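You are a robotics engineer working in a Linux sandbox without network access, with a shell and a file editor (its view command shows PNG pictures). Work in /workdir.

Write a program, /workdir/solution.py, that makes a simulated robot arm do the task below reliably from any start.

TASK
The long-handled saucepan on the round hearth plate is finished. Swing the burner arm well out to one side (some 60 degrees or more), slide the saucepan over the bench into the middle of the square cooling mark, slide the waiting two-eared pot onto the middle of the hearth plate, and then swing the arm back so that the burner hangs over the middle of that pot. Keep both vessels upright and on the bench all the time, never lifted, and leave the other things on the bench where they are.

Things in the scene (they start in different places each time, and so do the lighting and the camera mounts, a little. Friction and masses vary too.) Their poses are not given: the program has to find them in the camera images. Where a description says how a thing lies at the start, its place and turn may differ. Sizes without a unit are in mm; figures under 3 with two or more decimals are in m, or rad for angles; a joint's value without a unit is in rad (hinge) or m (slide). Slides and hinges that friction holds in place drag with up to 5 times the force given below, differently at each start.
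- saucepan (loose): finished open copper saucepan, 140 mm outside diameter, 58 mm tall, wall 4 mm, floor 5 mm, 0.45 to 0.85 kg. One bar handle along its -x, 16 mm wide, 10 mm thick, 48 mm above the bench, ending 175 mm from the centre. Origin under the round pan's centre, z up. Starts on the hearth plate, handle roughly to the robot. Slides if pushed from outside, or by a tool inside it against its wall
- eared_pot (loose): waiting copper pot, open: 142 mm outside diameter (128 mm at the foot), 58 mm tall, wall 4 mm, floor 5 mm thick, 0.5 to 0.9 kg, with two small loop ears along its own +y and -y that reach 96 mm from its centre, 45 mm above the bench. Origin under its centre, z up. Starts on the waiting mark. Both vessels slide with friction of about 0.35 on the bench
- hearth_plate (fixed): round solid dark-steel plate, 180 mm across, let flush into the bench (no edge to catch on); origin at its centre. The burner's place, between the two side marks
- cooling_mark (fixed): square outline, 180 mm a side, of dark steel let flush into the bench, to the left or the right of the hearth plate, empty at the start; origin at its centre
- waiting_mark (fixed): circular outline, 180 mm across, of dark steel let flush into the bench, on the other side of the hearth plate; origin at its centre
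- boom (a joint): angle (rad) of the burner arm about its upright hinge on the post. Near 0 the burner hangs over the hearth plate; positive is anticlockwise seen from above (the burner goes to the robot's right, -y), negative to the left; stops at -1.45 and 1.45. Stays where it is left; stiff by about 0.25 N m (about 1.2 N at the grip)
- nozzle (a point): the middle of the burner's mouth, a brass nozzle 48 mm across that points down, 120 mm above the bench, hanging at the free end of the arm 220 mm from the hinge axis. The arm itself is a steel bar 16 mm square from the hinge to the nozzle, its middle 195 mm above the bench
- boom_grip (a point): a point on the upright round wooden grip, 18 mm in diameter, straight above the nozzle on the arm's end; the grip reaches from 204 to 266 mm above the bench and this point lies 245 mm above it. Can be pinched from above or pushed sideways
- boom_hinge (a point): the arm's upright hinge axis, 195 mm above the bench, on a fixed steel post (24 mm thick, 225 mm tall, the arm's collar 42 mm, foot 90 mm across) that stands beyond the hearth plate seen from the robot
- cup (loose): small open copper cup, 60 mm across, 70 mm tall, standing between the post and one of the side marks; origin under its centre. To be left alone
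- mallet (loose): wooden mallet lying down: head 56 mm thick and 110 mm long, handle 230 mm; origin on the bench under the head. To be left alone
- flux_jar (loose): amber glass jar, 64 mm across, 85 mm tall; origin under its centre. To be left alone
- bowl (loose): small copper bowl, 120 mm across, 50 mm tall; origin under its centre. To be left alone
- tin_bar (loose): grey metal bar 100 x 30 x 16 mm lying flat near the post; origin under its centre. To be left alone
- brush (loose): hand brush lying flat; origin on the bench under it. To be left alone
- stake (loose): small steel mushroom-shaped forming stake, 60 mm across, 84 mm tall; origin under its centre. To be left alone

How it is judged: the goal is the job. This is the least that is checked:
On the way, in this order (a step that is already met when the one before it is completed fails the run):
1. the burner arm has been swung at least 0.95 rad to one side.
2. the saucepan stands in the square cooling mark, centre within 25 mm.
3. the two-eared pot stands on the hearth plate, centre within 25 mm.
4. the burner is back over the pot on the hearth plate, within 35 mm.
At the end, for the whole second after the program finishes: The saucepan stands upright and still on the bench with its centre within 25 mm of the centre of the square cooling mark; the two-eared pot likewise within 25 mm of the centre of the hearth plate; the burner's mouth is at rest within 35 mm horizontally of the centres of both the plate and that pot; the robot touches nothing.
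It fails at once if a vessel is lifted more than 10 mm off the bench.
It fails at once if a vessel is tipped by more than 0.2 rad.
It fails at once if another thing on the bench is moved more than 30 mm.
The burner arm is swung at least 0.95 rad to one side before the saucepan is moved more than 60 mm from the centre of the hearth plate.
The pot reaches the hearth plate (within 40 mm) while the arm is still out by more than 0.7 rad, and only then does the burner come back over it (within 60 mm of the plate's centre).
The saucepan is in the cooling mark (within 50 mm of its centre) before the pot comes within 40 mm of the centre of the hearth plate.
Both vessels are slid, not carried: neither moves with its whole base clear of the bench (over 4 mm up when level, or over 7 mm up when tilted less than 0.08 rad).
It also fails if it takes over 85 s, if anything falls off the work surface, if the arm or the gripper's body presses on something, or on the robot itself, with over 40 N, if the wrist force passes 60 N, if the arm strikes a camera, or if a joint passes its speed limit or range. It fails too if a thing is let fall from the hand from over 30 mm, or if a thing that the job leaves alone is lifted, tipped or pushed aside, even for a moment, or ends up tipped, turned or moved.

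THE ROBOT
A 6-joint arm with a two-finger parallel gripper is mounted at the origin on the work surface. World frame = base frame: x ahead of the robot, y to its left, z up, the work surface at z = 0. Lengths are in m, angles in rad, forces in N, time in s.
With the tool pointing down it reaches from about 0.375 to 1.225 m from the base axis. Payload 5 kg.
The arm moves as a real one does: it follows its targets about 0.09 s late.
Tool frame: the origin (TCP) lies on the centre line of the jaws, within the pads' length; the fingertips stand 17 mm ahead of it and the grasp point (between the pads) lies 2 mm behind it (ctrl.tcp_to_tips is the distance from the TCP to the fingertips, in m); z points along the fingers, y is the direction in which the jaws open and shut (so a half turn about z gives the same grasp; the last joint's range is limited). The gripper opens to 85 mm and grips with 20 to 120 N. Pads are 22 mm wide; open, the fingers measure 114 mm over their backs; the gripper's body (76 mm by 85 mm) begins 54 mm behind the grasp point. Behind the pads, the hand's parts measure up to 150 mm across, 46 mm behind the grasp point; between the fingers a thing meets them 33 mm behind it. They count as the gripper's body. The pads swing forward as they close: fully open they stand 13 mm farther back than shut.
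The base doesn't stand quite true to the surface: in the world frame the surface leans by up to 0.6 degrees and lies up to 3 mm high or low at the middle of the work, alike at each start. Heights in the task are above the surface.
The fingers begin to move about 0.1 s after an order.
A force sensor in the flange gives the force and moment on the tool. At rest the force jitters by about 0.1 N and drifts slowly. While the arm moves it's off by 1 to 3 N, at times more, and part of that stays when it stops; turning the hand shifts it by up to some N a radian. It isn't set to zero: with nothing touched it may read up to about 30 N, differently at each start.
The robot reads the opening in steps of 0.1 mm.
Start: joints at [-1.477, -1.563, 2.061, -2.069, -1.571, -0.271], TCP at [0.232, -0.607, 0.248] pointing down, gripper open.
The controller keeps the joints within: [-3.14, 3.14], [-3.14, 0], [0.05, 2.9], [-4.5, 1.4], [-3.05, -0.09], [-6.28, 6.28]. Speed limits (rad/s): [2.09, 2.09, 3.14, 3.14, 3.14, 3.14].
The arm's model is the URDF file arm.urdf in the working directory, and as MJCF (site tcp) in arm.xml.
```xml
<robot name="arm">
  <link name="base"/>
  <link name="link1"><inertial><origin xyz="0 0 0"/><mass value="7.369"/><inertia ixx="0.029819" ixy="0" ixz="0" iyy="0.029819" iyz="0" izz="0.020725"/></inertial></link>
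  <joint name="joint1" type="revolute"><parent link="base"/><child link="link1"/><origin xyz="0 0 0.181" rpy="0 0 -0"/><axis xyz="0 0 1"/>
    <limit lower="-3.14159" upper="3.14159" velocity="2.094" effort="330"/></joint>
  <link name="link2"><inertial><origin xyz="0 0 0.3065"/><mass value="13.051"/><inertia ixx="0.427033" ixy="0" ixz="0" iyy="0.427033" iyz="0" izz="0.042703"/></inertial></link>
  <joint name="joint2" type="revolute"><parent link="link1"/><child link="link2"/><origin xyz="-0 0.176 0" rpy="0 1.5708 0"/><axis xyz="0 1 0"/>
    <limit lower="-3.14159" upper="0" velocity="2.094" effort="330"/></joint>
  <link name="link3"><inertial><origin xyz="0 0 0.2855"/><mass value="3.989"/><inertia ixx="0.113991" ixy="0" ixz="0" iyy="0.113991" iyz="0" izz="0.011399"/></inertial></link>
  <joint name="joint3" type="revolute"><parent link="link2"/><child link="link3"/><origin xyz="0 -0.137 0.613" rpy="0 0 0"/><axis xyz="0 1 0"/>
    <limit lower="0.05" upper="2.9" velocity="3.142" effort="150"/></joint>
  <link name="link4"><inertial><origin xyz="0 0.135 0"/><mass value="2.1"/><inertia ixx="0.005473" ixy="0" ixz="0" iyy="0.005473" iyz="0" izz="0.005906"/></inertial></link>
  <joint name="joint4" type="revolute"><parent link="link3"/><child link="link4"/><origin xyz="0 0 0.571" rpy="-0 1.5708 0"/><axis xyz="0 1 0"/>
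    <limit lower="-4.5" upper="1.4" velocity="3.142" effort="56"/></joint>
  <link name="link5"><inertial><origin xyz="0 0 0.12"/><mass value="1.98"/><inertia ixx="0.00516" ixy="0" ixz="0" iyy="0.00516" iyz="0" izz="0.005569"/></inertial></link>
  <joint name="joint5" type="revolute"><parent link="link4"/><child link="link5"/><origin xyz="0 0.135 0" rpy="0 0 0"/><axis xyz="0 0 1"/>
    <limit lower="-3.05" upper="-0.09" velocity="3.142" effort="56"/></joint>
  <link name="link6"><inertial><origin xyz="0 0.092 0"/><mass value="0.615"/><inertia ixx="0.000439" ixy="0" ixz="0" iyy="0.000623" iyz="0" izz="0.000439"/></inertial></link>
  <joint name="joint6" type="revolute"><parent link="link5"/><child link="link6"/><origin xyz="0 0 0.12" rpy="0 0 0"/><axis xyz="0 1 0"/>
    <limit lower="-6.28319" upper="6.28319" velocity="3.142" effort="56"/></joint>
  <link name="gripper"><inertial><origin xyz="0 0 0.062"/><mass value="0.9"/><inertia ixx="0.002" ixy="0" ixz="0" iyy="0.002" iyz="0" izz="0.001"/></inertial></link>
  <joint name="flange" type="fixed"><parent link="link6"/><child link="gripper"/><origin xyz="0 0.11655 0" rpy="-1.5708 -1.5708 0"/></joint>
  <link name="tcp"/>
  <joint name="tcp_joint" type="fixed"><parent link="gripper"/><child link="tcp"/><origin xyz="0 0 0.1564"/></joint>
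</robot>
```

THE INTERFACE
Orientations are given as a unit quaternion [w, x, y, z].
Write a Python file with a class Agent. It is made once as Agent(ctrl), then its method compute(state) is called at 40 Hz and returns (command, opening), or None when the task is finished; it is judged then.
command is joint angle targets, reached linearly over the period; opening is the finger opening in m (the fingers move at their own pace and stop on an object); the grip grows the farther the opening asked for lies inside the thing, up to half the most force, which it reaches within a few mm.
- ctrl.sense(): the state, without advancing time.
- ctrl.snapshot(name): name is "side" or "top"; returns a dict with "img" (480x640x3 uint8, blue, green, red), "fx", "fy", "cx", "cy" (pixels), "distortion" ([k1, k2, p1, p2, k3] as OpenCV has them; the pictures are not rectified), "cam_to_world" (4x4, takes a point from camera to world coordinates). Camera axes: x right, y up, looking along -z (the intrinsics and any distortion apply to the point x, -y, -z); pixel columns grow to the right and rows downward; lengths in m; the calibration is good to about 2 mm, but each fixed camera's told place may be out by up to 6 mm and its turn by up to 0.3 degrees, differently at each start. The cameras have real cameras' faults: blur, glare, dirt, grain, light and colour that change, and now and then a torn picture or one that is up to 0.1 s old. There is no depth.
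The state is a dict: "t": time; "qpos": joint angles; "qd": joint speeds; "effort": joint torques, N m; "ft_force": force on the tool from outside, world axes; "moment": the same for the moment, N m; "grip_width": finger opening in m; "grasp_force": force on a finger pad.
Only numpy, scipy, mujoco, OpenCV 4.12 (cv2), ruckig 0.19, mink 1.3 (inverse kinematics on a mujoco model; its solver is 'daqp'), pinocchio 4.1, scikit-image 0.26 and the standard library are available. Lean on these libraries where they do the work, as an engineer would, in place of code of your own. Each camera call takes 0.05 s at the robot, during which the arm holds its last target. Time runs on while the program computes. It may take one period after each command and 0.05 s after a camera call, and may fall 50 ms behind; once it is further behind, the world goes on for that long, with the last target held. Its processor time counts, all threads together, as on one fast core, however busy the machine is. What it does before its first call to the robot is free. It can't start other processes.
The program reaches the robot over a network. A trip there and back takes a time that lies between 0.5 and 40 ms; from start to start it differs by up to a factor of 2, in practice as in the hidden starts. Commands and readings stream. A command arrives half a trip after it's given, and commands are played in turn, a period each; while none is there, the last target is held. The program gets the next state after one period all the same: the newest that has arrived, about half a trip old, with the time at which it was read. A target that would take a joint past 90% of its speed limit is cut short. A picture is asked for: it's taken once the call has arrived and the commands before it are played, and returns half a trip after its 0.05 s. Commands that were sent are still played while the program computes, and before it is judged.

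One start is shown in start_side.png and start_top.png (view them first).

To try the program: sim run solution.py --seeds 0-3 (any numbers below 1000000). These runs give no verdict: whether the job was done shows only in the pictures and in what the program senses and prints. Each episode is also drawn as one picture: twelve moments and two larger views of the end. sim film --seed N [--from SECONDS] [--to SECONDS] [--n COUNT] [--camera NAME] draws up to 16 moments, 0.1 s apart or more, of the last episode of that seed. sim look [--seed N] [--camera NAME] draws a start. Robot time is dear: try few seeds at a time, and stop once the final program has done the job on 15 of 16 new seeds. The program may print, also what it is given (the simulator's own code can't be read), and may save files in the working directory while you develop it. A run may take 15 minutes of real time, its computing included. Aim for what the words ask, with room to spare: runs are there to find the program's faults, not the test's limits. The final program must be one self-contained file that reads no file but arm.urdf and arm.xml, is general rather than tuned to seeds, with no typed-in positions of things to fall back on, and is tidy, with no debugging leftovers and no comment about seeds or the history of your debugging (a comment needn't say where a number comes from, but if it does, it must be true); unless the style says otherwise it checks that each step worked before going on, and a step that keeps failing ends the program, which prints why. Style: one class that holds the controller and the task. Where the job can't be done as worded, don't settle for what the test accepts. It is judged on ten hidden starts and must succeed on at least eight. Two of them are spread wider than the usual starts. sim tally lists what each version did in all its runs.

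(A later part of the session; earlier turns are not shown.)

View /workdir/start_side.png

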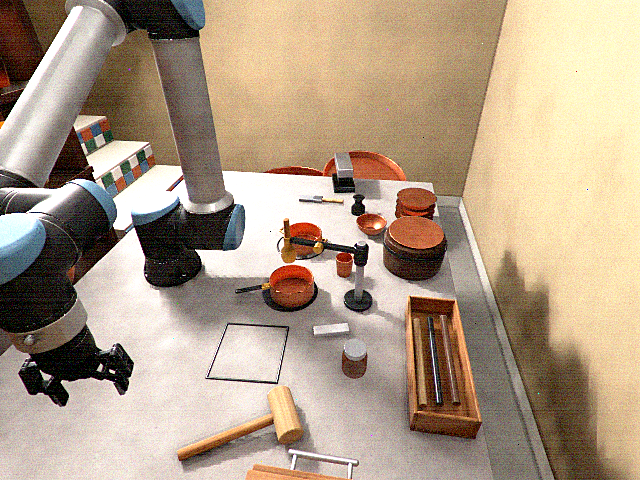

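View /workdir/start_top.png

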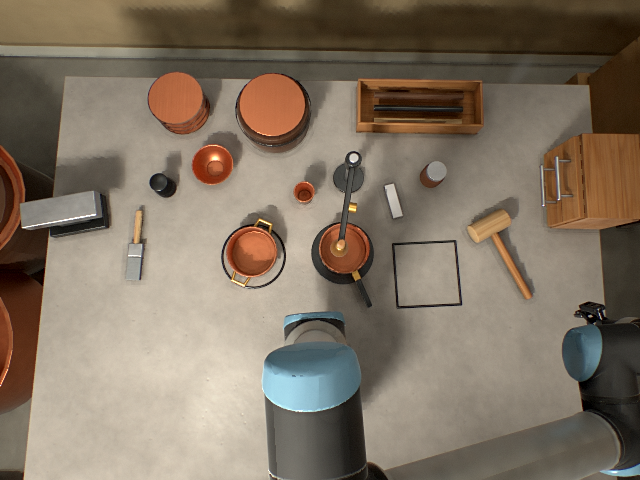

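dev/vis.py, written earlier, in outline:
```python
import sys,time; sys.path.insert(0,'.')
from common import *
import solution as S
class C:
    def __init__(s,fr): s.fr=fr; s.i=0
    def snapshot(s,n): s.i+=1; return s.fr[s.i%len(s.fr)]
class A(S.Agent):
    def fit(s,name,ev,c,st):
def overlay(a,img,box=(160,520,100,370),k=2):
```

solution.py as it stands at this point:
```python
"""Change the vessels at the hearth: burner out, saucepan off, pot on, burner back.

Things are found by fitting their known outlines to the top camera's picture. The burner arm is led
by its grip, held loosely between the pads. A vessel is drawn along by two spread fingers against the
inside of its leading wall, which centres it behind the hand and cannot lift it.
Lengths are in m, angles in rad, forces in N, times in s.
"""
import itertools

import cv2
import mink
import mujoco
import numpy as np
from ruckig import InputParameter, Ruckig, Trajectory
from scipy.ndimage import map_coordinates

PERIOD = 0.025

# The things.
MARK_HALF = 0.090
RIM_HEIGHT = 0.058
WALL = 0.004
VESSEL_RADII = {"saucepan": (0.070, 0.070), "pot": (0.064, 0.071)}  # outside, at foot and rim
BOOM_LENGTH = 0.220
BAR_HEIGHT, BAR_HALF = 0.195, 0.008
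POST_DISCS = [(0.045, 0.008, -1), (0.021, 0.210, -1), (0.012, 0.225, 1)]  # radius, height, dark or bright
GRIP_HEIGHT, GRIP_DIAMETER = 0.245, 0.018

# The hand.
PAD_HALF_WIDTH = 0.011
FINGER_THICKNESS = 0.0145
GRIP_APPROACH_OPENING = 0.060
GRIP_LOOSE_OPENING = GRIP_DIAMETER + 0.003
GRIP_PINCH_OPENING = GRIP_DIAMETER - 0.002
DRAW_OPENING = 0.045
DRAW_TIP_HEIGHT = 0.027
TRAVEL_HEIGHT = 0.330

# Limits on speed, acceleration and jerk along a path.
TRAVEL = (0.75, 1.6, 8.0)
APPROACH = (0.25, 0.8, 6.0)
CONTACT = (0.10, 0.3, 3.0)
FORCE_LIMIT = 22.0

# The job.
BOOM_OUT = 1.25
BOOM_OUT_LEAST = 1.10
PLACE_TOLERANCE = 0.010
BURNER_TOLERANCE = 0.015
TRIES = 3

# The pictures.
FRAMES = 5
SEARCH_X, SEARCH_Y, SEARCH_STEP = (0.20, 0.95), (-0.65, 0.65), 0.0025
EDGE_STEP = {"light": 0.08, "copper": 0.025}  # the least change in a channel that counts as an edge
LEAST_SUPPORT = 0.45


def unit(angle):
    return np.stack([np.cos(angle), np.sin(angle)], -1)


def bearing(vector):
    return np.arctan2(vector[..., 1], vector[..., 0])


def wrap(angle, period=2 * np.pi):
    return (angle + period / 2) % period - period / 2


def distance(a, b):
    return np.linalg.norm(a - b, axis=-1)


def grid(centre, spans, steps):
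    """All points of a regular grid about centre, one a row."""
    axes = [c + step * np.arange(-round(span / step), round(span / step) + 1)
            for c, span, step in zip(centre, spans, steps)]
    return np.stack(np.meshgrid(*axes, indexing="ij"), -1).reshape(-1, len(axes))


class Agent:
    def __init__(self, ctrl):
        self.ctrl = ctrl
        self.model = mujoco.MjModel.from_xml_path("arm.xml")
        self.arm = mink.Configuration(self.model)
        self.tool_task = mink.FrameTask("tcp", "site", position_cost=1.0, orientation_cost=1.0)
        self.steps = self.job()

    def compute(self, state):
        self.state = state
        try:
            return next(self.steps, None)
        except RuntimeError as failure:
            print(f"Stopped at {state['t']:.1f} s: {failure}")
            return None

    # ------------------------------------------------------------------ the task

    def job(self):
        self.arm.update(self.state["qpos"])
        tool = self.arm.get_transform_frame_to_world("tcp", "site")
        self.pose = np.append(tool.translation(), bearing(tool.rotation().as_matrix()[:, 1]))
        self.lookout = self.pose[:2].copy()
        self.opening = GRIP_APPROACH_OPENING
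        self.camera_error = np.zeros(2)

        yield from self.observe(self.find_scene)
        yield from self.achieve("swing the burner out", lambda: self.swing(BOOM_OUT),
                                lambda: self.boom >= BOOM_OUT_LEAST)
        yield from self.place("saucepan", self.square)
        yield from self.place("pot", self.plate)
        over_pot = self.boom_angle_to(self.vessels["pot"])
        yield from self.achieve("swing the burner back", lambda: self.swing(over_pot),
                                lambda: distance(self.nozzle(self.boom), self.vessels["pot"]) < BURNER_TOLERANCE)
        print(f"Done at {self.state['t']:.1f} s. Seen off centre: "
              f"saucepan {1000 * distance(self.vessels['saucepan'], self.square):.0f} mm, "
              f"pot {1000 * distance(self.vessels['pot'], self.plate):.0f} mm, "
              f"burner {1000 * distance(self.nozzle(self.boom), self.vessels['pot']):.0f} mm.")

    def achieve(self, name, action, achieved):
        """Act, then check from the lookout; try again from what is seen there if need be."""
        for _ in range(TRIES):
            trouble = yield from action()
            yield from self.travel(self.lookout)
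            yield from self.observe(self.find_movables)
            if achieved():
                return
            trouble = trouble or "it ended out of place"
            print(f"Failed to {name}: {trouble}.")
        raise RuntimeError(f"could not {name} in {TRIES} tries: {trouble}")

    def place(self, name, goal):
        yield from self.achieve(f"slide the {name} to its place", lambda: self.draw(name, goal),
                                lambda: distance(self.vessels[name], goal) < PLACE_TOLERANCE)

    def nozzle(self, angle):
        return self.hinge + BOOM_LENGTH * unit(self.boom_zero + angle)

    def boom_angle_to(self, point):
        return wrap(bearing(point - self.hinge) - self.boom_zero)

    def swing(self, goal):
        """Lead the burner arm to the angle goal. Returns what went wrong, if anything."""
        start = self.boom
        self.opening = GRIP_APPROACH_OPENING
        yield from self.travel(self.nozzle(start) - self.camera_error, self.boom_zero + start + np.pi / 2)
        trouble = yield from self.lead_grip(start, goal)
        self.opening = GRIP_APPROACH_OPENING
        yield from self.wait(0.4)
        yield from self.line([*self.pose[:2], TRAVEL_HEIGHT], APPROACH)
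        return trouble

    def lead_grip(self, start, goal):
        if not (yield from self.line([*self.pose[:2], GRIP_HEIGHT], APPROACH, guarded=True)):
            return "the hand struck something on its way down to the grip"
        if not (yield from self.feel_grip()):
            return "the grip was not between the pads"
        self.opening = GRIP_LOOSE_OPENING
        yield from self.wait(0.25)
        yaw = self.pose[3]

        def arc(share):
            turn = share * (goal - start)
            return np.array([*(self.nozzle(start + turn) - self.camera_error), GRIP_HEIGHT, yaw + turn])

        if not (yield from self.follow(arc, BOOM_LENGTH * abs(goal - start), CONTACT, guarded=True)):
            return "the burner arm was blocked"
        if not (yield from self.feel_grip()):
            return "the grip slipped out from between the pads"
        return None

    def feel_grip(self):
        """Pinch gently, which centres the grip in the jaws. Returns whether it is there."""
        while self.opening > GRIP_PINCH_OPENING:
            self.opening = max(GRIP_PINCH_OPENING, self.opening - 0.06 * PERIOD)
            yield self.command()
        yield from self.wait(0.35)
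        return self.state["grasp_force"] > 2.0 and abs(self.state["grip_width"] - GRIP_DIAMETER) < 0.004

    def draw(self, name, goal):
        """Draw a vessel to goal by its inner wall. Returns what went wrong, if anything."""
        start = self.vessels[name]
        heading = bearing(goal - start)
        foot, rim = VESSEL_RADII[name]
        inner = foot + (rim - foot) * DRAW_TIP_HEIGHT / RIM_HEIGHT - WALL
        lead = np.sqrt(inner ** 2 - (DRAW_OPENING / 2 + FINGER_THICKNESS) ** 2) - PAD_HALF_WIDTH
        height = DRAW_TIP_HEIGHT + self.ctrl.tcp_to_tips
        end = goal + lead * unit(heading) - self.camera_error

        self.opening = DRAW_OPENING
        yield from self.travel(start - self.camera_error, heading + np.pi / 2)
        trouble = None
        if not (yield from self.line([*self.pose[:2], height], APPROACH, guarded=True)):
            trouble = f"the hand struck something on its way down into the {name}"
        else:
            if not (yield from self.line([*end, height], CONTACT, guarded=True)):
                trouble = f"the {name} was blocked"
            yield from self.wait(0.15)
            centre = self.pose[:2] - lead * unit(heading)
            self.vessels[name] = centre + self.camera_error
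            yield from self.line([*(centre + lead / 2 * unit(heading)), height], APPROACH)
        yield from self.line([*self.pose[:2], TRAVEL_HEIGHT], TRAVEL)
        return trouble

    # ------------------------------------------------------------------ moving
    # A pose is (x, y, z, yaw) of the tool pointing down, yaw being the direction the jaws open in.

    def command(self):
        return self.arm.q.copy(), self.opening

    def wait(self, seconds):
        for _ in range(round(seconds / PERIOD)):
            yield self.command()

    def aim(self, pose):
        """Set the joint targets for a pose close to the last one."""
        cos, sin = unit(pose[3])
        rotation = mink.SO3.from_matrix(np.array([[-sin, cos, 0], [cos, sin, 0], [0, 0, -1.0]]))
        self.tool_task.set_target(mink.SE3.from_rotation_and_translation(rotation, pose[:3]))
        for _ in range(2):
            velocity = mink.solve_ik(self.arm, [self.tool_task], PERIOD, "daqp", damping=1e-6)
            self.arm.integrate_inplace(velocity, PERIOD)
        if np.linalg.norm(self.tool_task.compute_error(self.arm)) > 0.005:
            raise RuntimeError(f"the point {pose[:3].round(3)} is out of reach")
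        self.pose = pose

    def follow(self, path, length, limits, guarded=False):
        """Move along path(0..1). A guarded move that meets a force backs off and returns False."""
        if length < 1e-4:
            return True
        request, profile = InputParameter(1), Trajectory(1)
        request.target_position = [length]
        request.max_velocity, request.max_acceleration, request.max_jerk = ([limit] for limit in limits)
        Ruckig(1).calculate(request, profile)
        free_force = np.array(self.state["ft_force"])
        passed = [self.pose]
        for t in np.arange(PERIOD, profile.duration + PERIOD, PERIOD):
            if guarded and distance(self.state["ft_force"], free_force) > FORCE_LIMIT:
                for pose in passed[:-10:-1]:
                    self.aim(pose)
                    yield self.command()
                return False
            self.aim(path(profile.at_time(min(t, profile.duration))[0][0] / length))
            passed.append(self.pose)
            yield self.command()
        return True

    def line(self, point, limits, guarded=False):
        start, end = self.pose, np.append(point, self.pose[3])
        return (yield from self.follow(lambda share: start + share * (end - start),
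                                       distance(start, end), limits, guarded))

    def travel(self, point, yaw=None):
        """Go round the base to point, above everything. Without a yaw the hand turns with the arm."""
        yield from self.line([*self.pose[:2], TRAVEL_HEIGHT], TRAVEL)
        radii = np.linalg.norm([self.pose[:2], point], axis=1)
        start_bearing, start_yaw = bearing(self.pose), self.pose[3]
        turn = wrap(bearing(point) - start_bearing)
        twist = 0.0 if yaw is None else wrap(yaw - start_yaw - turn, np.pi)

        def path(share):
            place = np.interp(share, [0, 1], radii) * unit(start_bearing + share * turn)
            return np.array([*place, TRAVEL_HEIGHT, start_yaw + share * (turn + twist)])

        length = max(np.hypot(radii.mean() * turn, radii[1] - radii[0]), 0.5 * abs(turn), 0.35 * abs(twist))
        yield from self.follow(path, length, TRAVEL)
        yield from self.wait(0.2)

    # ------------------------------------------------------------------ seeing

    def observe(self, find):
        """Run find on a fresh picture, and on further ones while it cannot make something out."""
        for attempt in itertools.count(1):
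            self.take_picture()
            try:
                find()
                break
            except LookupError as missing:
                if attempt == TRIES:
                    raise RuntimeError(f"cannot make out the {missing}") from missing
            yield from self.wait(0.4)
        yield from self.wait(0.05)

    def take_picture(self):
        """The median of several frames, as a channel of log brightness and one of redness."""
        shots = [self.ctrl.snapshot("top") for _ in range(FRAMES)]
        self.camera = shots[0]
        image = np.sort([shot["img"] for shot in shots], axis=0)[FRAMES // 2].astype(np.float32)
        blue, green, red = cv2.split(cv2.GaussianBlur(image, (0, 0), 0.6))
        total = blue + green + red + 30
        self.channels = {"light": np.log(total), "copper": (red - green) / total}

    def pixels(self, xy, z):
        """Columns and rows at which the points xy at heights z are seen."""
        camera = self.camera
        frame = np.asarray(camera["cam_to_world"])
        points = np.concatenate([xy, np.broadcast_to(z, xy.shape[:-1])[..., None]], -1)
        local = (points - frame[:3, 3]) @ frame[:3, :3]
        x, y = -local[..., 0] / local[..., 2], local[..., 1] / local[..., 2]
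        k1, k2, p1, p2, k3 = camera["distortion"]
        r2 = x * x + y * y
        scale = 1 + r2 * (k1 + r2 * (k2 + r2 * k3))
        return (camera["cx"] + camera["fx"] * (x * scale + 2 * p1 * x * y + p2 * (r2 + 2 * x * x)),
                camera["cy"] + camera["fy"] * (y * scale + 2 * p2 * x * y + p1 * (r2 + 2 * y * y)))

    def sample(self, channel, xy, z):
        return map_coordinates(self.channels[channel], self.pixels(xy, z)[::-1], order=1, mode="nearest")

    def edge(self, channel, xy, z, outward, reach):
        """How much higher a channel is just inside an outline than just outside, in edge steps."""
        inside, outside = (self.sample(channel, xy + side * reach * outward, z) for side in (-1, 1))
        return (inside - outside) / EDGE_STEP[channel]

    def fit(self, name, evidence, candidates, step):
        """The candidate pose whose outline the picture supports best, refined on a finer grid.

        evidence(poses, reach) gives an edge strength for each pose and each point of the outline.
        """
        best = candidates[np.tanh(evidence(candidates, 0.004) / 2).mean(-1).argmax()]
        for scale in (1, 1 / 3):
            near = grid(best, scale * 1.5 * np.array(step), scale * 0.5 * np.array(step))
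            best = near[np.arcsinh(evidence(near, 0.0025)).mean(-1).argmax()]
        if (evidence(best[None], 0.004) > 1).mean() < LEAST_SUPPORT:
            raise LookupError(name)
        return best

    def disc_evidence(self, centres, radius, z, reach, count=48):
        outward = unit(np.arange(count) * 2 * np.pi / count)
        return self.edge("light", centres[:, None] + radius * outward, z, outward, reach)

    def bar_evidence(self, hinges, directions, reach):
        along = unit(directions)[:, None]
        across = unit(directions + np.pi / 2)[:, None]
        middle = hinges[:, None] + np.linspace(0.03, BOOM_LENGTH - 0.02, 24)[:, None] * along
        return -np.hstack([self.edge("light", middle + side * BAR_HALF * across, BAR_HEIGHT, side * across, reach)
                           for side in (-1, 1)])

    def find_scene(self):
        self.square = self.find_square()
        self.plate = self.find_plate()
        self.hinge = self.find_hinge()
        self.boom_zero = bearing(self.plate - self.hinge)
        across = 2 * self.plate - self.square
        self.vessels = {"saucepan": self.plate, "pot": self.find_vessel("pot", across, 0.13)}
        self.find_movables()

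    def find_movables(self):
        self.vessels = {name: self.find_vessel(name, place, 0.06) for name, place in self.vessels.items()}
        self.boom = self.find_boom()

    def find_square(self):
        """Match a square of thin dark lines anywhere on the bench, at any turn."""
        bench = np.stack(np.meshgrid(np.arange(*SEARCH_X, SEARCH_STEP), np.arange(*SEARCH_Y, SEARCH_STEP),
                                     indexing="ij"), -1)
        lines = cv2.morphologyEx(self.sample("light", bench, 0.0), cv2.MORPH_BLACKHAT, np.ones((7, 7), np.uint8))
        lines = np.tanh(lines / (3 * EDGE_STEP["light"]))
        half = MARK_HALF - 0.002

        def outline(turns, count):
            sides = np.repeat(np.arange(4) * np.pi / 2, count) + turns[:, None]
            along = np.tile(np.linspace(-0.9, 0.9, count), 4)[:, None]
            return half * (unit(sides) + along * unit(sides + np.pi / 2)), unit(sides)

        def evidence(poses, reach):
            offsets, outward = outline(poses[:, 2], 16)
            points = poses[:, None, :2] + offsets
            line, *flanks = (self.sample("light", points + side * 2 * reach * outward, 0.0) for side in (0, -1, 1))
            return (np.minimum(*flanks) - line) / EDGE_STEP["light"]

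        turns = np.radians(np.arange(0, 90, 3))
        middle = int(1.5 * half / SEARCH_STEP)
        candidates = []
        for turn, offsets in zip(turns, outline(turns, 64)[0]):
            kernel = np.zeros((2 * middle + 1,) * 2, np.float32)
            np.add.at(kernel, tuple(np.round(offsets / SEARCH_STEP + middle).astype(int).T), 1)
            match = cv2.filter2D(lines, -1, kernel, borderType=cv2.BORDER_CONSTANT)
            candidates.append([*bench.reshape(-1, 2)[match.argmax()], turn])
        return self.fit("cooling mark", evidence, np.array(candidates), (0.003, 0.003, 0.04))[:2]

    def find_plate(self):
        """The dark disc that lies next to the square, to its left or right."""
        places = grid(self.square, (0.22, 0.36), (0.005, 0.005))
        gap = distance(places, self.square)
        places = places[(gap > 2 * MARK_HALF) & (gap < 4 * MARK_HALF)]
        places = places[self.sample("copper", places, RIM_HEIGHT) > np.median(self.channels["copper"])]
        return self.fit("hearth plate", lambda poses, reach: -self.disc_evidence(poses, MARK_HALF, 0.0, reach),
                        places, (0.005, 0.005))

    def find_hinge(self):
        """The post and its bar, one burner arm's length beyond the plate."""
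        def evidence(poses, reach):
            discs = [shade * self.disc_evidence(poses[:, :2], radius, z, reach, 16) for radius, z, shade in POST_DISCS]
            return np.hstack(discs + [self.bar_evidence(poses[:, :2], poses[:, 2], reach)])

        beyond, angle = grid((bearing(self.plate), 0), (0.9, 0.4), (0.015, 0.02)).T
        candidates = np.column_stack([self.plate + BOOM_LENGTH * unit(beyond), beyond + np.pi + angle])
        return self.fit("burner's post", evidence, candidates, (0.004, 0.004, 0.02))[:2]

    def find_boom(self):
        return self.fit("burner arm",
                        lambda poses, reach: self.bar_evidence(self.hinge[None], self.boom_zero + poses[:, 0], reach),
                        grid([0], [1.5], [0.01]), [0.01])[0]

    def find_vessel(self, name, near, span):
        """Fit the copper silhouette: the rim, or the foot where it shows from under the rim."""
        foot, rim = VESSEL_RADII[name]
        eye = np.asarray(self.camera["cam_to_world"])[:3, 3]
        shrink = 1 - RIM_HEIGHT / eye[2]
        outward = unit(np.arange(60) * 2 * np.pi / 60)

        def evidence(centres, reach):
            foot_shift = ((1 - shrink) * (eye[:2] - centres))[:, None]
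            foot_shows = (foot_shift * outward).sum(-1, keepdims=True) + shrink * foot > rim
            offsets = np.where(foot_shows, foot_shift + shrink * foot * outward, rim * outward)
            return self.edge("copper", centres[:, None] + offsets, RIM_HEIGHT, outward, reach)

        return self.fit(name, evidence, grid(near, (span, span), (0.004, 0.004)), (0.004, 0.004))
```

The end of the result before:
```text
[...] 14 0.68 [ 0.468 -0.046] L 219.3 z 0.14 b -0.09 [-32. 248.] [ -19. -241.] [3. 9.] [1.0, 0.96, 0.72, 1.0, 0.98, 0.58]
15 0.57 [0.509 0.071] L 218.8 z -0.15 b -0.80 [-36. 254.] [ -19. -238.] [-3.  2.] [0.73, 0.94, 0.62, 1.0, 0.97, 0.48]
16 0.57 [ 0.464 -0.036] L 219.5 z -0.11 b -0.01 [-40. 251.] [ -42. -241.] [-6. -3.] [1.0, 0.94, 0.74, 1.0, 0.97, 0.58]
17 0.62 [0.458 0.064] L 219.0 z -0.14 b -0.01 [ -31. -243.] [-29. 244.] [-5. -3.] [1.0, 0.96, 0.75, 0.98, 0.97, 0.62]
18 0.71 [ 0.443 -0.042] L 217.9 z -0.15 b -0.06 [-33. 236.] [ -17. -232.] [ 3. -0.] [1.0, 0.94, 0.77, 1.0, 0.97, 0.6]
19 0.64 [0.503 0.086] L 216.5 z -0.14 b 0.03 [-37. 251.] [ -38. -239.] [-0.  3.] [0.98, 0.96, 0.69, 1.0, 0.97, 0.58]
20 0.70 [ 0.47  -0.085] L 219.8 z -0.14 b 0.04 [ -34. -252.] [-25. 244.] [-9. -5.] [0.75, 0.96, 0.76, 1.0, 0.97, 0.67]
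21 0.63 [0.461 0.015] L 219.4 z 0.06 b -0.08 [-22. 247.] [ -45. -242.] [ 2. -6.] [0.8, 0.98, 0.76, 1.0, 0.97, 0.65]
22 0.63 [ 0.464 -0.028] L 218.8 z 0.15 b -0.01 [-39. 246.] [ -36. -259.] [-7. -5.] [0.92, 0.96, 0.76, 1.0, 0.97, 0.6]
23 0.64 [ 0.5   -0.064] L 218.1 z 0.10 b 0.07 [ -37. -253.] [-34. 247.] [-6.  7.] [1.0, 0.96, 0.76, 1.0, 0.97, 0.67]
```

```bash
cd /workdir; cat > dev/strip.py <<'E'
from vis import *
D=load(); ims=[]
for i,d in enumerate(D):
    a=A(C(d['top'])); a.sup={}; a.take_picture()
    a.square=a.find_square(); a.plate=a.find_plate()
    keep={}
    of=a.fit
    def fit(*x): keep['b']=of(*x); return keep['b']
    a.fit=fit; a.find_hinge(); b=keep['b']
    r,t=np.meshgrid(np.arange(-.04,.27,.0005),np.arange(-.04,.04,.0005),indexing='ij')
    xy=b[:2]+r[...,None]*S.unit(b[2])+t[...,None]*S.unit(b[2]+np.pi/2)
    u,v=a.pixels(xy,.195)
    im=cv2.remap(med(d['top']),u.astype('f'),v.astype('f'),cv2.INTER_CUBIC)
    im[::20,64]=im[::20,96]=im[80,::8]=im[520,::8]=(0,255,0); cv2.putText(im,str(i),(5,20),0,.7,(0,255,0),2); ims.append(im)
cv2.imwrite('pics/s.png',np.vstack([np.hstack(ims[:12]),np.hstack(ims[12:24])]))
E
python dev/strip.py
```

View /workdir/pics/s.png

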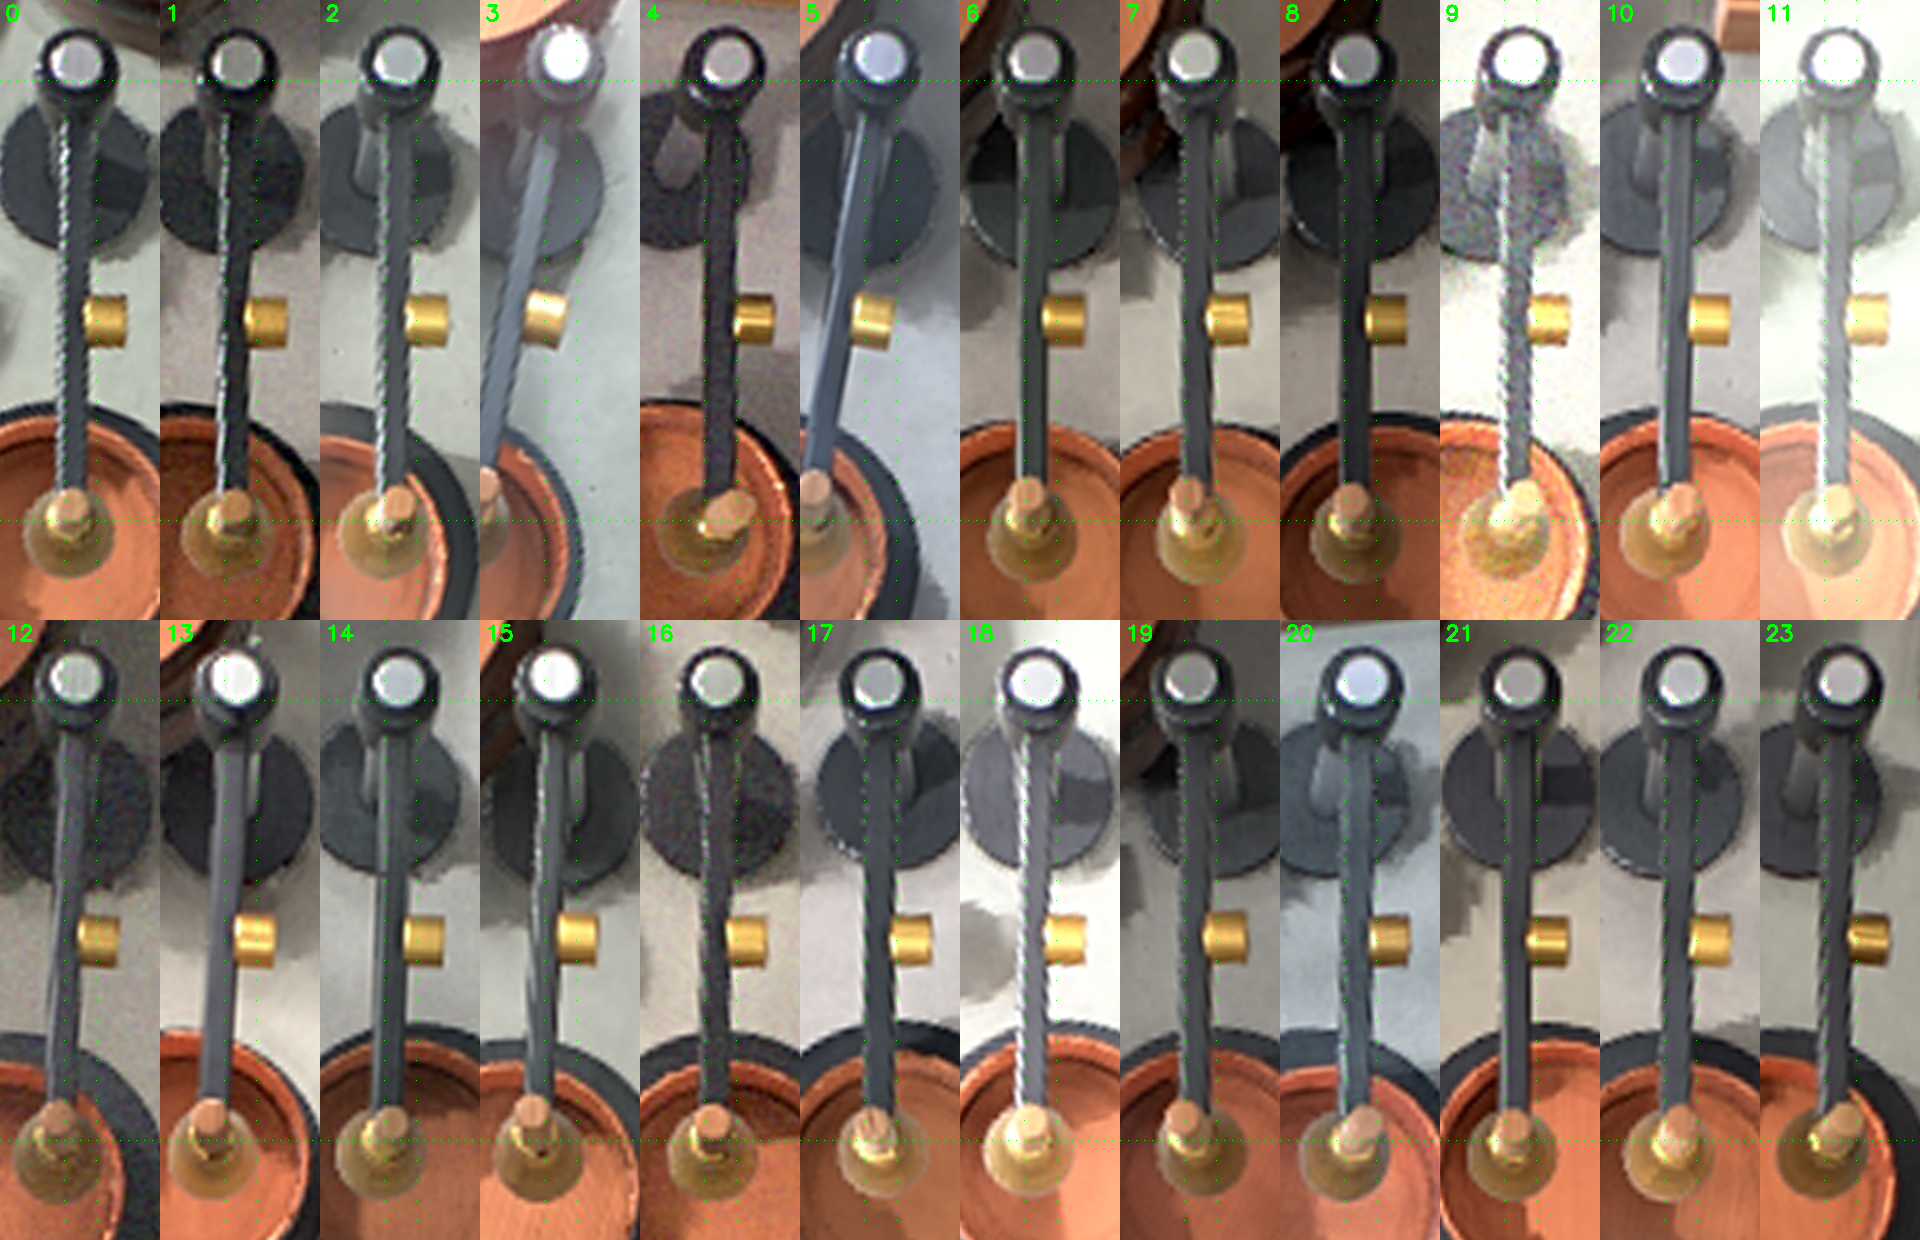

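```bash
cd /workdir; python - <<'E'
import re
s=open('solution.py').read()
def rep(a,b):
    global s
    assert s.count(a)==1,a
    s=s.replace(a,b)
rep('''GRIP_HEIGHT, GRIP_DIAMETER''','''NOZZLE_RADIUS, NOZZLE_HEIGHT = 0.024, 0.125
VALVE_OFFSET, VALVE_RADIUS = (0.120, 0.019), 0.012  # the brass knob: along and across the bar
GRIP_HEIGHT, GRIP_DIAMETER''')
rep('"copper": 0.025}  # the least change in a channel that counts as an edge','"copper": 0.025, "brass": 0.015}  # the least change that counts as an edge')
rep('''(red - green) / total}''','''(red - green) / total,
                         "brass": (green - 0.4 * red - 0.6 * blue) / total}''')
rep("as a channel of log brightness and one of redness","as channels of log brightness, redness and yellowness")
a=s.index("    def disc_evidence"); b=s.index("    def find_scene")
s=s[:a]+'''    def disc_evidence(self, channel, centres, radius, z, reach, count):
        outward = unit(np.arange(count) * 2 * np.pi / count)
        return self.edge(channel, centres[:, None] + radius * outward, z, outward, reach)

'''+s[b:]
rep('''"hearth plate", lambda poses, reach: -self.disc_evidence(poses, MARK_HALF, 0.0, reach),
''','''"hearth plate",
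                        lambda poses, reach: -self.disc_evidence("light", poses, MARK_HALF, 0.0, reach, 48),
''')
a=s.index("    def find_hinge"); b=s.index("    def find_vessel")
s=s[:a]+'''    def find_hinge(self):
        """The post's foot, collar and cap, one burner arm's length beyond the plate."""
        def evidence(centres, reach):
            return np.hstack([shade * self.disc_evidence("light", centres, radius, z, reach, 24)
                              for radius, z, shade in POST_DISCS])

        beyond, length = grid((0, BOOM_LENGTH), (1.0, 0.006), (0.012, 0.003)).T
        return self.fit("burner's post", evidence, self.plate + length[:, None] * unit(beyond), (0.003, 0.003))

    def find_boom(self):
        """The arm's angle, from its brass nozzle, its brass knob and the two sides of its grey bar."""
        def evidence(angles, reach):
            along, across = (unit(self.boom_zero + angles[:, 0] + turn) for turn in (0, np.pi / 2))
            valve = self.hinge + VALVE_OFFSET[0] * along + VALVE_OFFSET[1] * across
            parts = [self.disc_evidence("brass", self.nozzle(angles[:, 0]), NOZZLE_RADIUS, NOZZLE_HEIGHT, reach, 24),
                     self.disc_evidence("brass", valve, VALVE_RADIUS, BAR_HEIGHT, reach, 16)]
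            middle = self.hinge + np.linspace(0.5, 0.9, 10)[:, None] * BOOM_LENGTH * along[:, None]
            for outward in (across[:, None], -across[:, None]):
                parts.append(np.maximum(*(-self.edge(channel, middle + BAR_HALF * outward, BAR_HEIGHT, outward, reach)
                                          for channel in ("light", "copper"))))
            return np.hstack(parts)

        return self.fit("burner arm", evidence, grid([0], [1.5], [0.01]), [0.01])[0]

'''+s[b:]
open('solution.py','w').write(s)
E
python dev/vis.py
```

View /workdir/pics/v0.png

```text
0 0.73 [0.439 0.056] L 220.4 z 0.38 b 0.01 [ -33. -243.] [-15. 233.] [4. 2.] [1.0, 0.94, 0.93, 0.95, 0.98, 0.97]
1 0.77 [0.448 0.042] L 219.5 z 0.04 b 0.10 [ -32. -243.] [-35. 257.] [ 4. -3.] [1.0, 0.96, 0.9, 1.0, 0.97, 0.98]
2 0.72 [ 0.465 -0.007] L 219.4 z 0.09 b 0.12 [ -28. -252.] [-27. 237.] [-7.  1.] [1.0, 0.96, 0.83, 1.0, 0.97, 0.9]
3 0.70 [0.498 0.035] L 217.7 z 0.13 b 0.06 [-32. 235.] [ -37. -239.] [-0. -7.] [1.0, 0.94, 0.67, 1.0, 0.97, 0.67]
4 0.75 [ 0.469 -0.158] L 219.1 z 0.08 b 0.02 [ -29. -251.] [-25. 250.] [9. 1.] [0.94, 0.94, 0.89, 1.0, 0.98, 0.92]
5 0.75 [0.512 0.051] L 218.8 z -0.07 b 0.09 [ -31. -236.] [-48. 259.] [2. 3.] [1.0, 0.92, 0.72, 0.98, 0.97, 0.92]
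6 0.69 [0.498 0.045] L 217.4 z -0.04 b 0.04 [-21. 253.] [ -22. -258.] [ 9. -5.] [1.0, 0.94, 0.74, 1.0, 0.97, 0.93]
7 0.69 [0.506 0.064] L 217.8 z -0.09 b -0.00 [-26. 244.] [ -42. -245.] [8. 2.] [1.0, 0.94, 0.74, 1.0, 0.95, 0.95]
8 0.71 [0.495 0.036] L 219.5 z 0.07 b -0.09 [ -34. -253.] [-49. 241.] [4. 0.] [0.92, 0.96, 0.76, 1.0, 0.98, 0.95]
9 0.69 [ 0.449 -0.114] L 218.2 z -0.41 b 0.10 [ -41. -239.] [-37. 250.] [ 6. -8.] [1.0, 0.92, 0.88, 0.92, 0.97, 0.83]
10 0.60 [ 0.493 -0.08 ] L 217.6 z 0.09 b -0.05 [-32. 254.] [ -24. -242.] [ 5. -8.] [0.98, 0.85, 0.85, 1.0, 0.97, 0.92]
11 0.56 [ 0.423 -0.069] L 218.2 z -0.29 b 0.01 [-22. 245.] [ -34. -249.] [0. 4.] [0.72, 0.96, 0.83, 0.97, 0.97, 0.8]
12 0.50 [0.521 0.061] L 219.4 z -0.08 b 0.12 [-26. 254.] [ -33. -238.] [-7.  6.] [0.69, 0.96, 0.75, 1.0, 0.97, 0.88]
13 0.51 [0.493 0.079] L 217.8 z -0.11 b 0.10 [-27. 252.] [ -27. -243.] [ 9. -4.] [0.91, 0.94, 0.74, 1.0, 0.97, 0.95]
14 0.55 [ 0.468 -0.046] L 219.1 z 0.15 b -0.12 [-31. 248.] [ -20. -240.] [3. 9.] [1.0, 0.96, 0.88, 1.0, 0.98, 0.95]
15 0.58 [0.509 0.071] L 218.6 z -0.15 b 0.06 [-36. 254.] [ -19. -238.] [-3.  2.] [0.73, 0.94, 0.75, 1.0, 0.97, 0.82]
16 0.56 [ 0.464 -0.036] L 218.6 z -0.11 b -0.03 [-39. 251.] [ -43. -240.] [-6. -3.] [1.0, 0.94, 0.93, 1.0, 0.97, 0.92]
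17 0.56 [0.458 0.064] L 218.2 z -0.14 b -0.01 [ -31. -243.] [-29. 244.] [-5. -3.] [1.0, 0.96, 0.88, 0.98, 0.97, 0.93]
18 0.49 [ 0.443 -0.042] L 217.4 z -0.15 b -0.09 [-33. 236.] [ -17. -232.] [ 3. -0.] [1.0, 0.94, 0.9, 1.0, 0.97, 0.92]
19 0.49 [0.503 0.086] L 217.7 z -0.13 b 0.00 [-36. 252.] [ -40. -238.] [-0.  3.] [0.98, 0.96, 0.78, 1.0, 0.97, 0.92]
20 0.51 [ 0.47  -0.085] L 219.4 z -0.14 b 0.02 [ -35. -252.] [-24. 244.] [-9. -5.] [0.75, 0.96, 0.81, 1.0, 0.97, 0.87]
21 0.51 [0.461 0.015] L 219.5 z 0.06 b -0.10 [-22. 247.] [ -45. -242.] [ 2. -6.] [0.8, 0.98, 0.88, 1.0, 0.97, 0.97]
22 0.53 [ 0.464 -0.028] L 218.4 z 0.15 b -0.02 [-38. 246.] [ -37. -259.] [-7. -5.] [0.92, 0.96, 0.9, 1.0, 0.97, 0.9]
23 0.58 [ 0.5   -0.064] L 218.5 z 0.11 b 0.05 [ -39. -253.] [-33. 248.] [-6.  7.] [1.0, 0.96, 0.85, 1.0, 0.97, 0.92]
```

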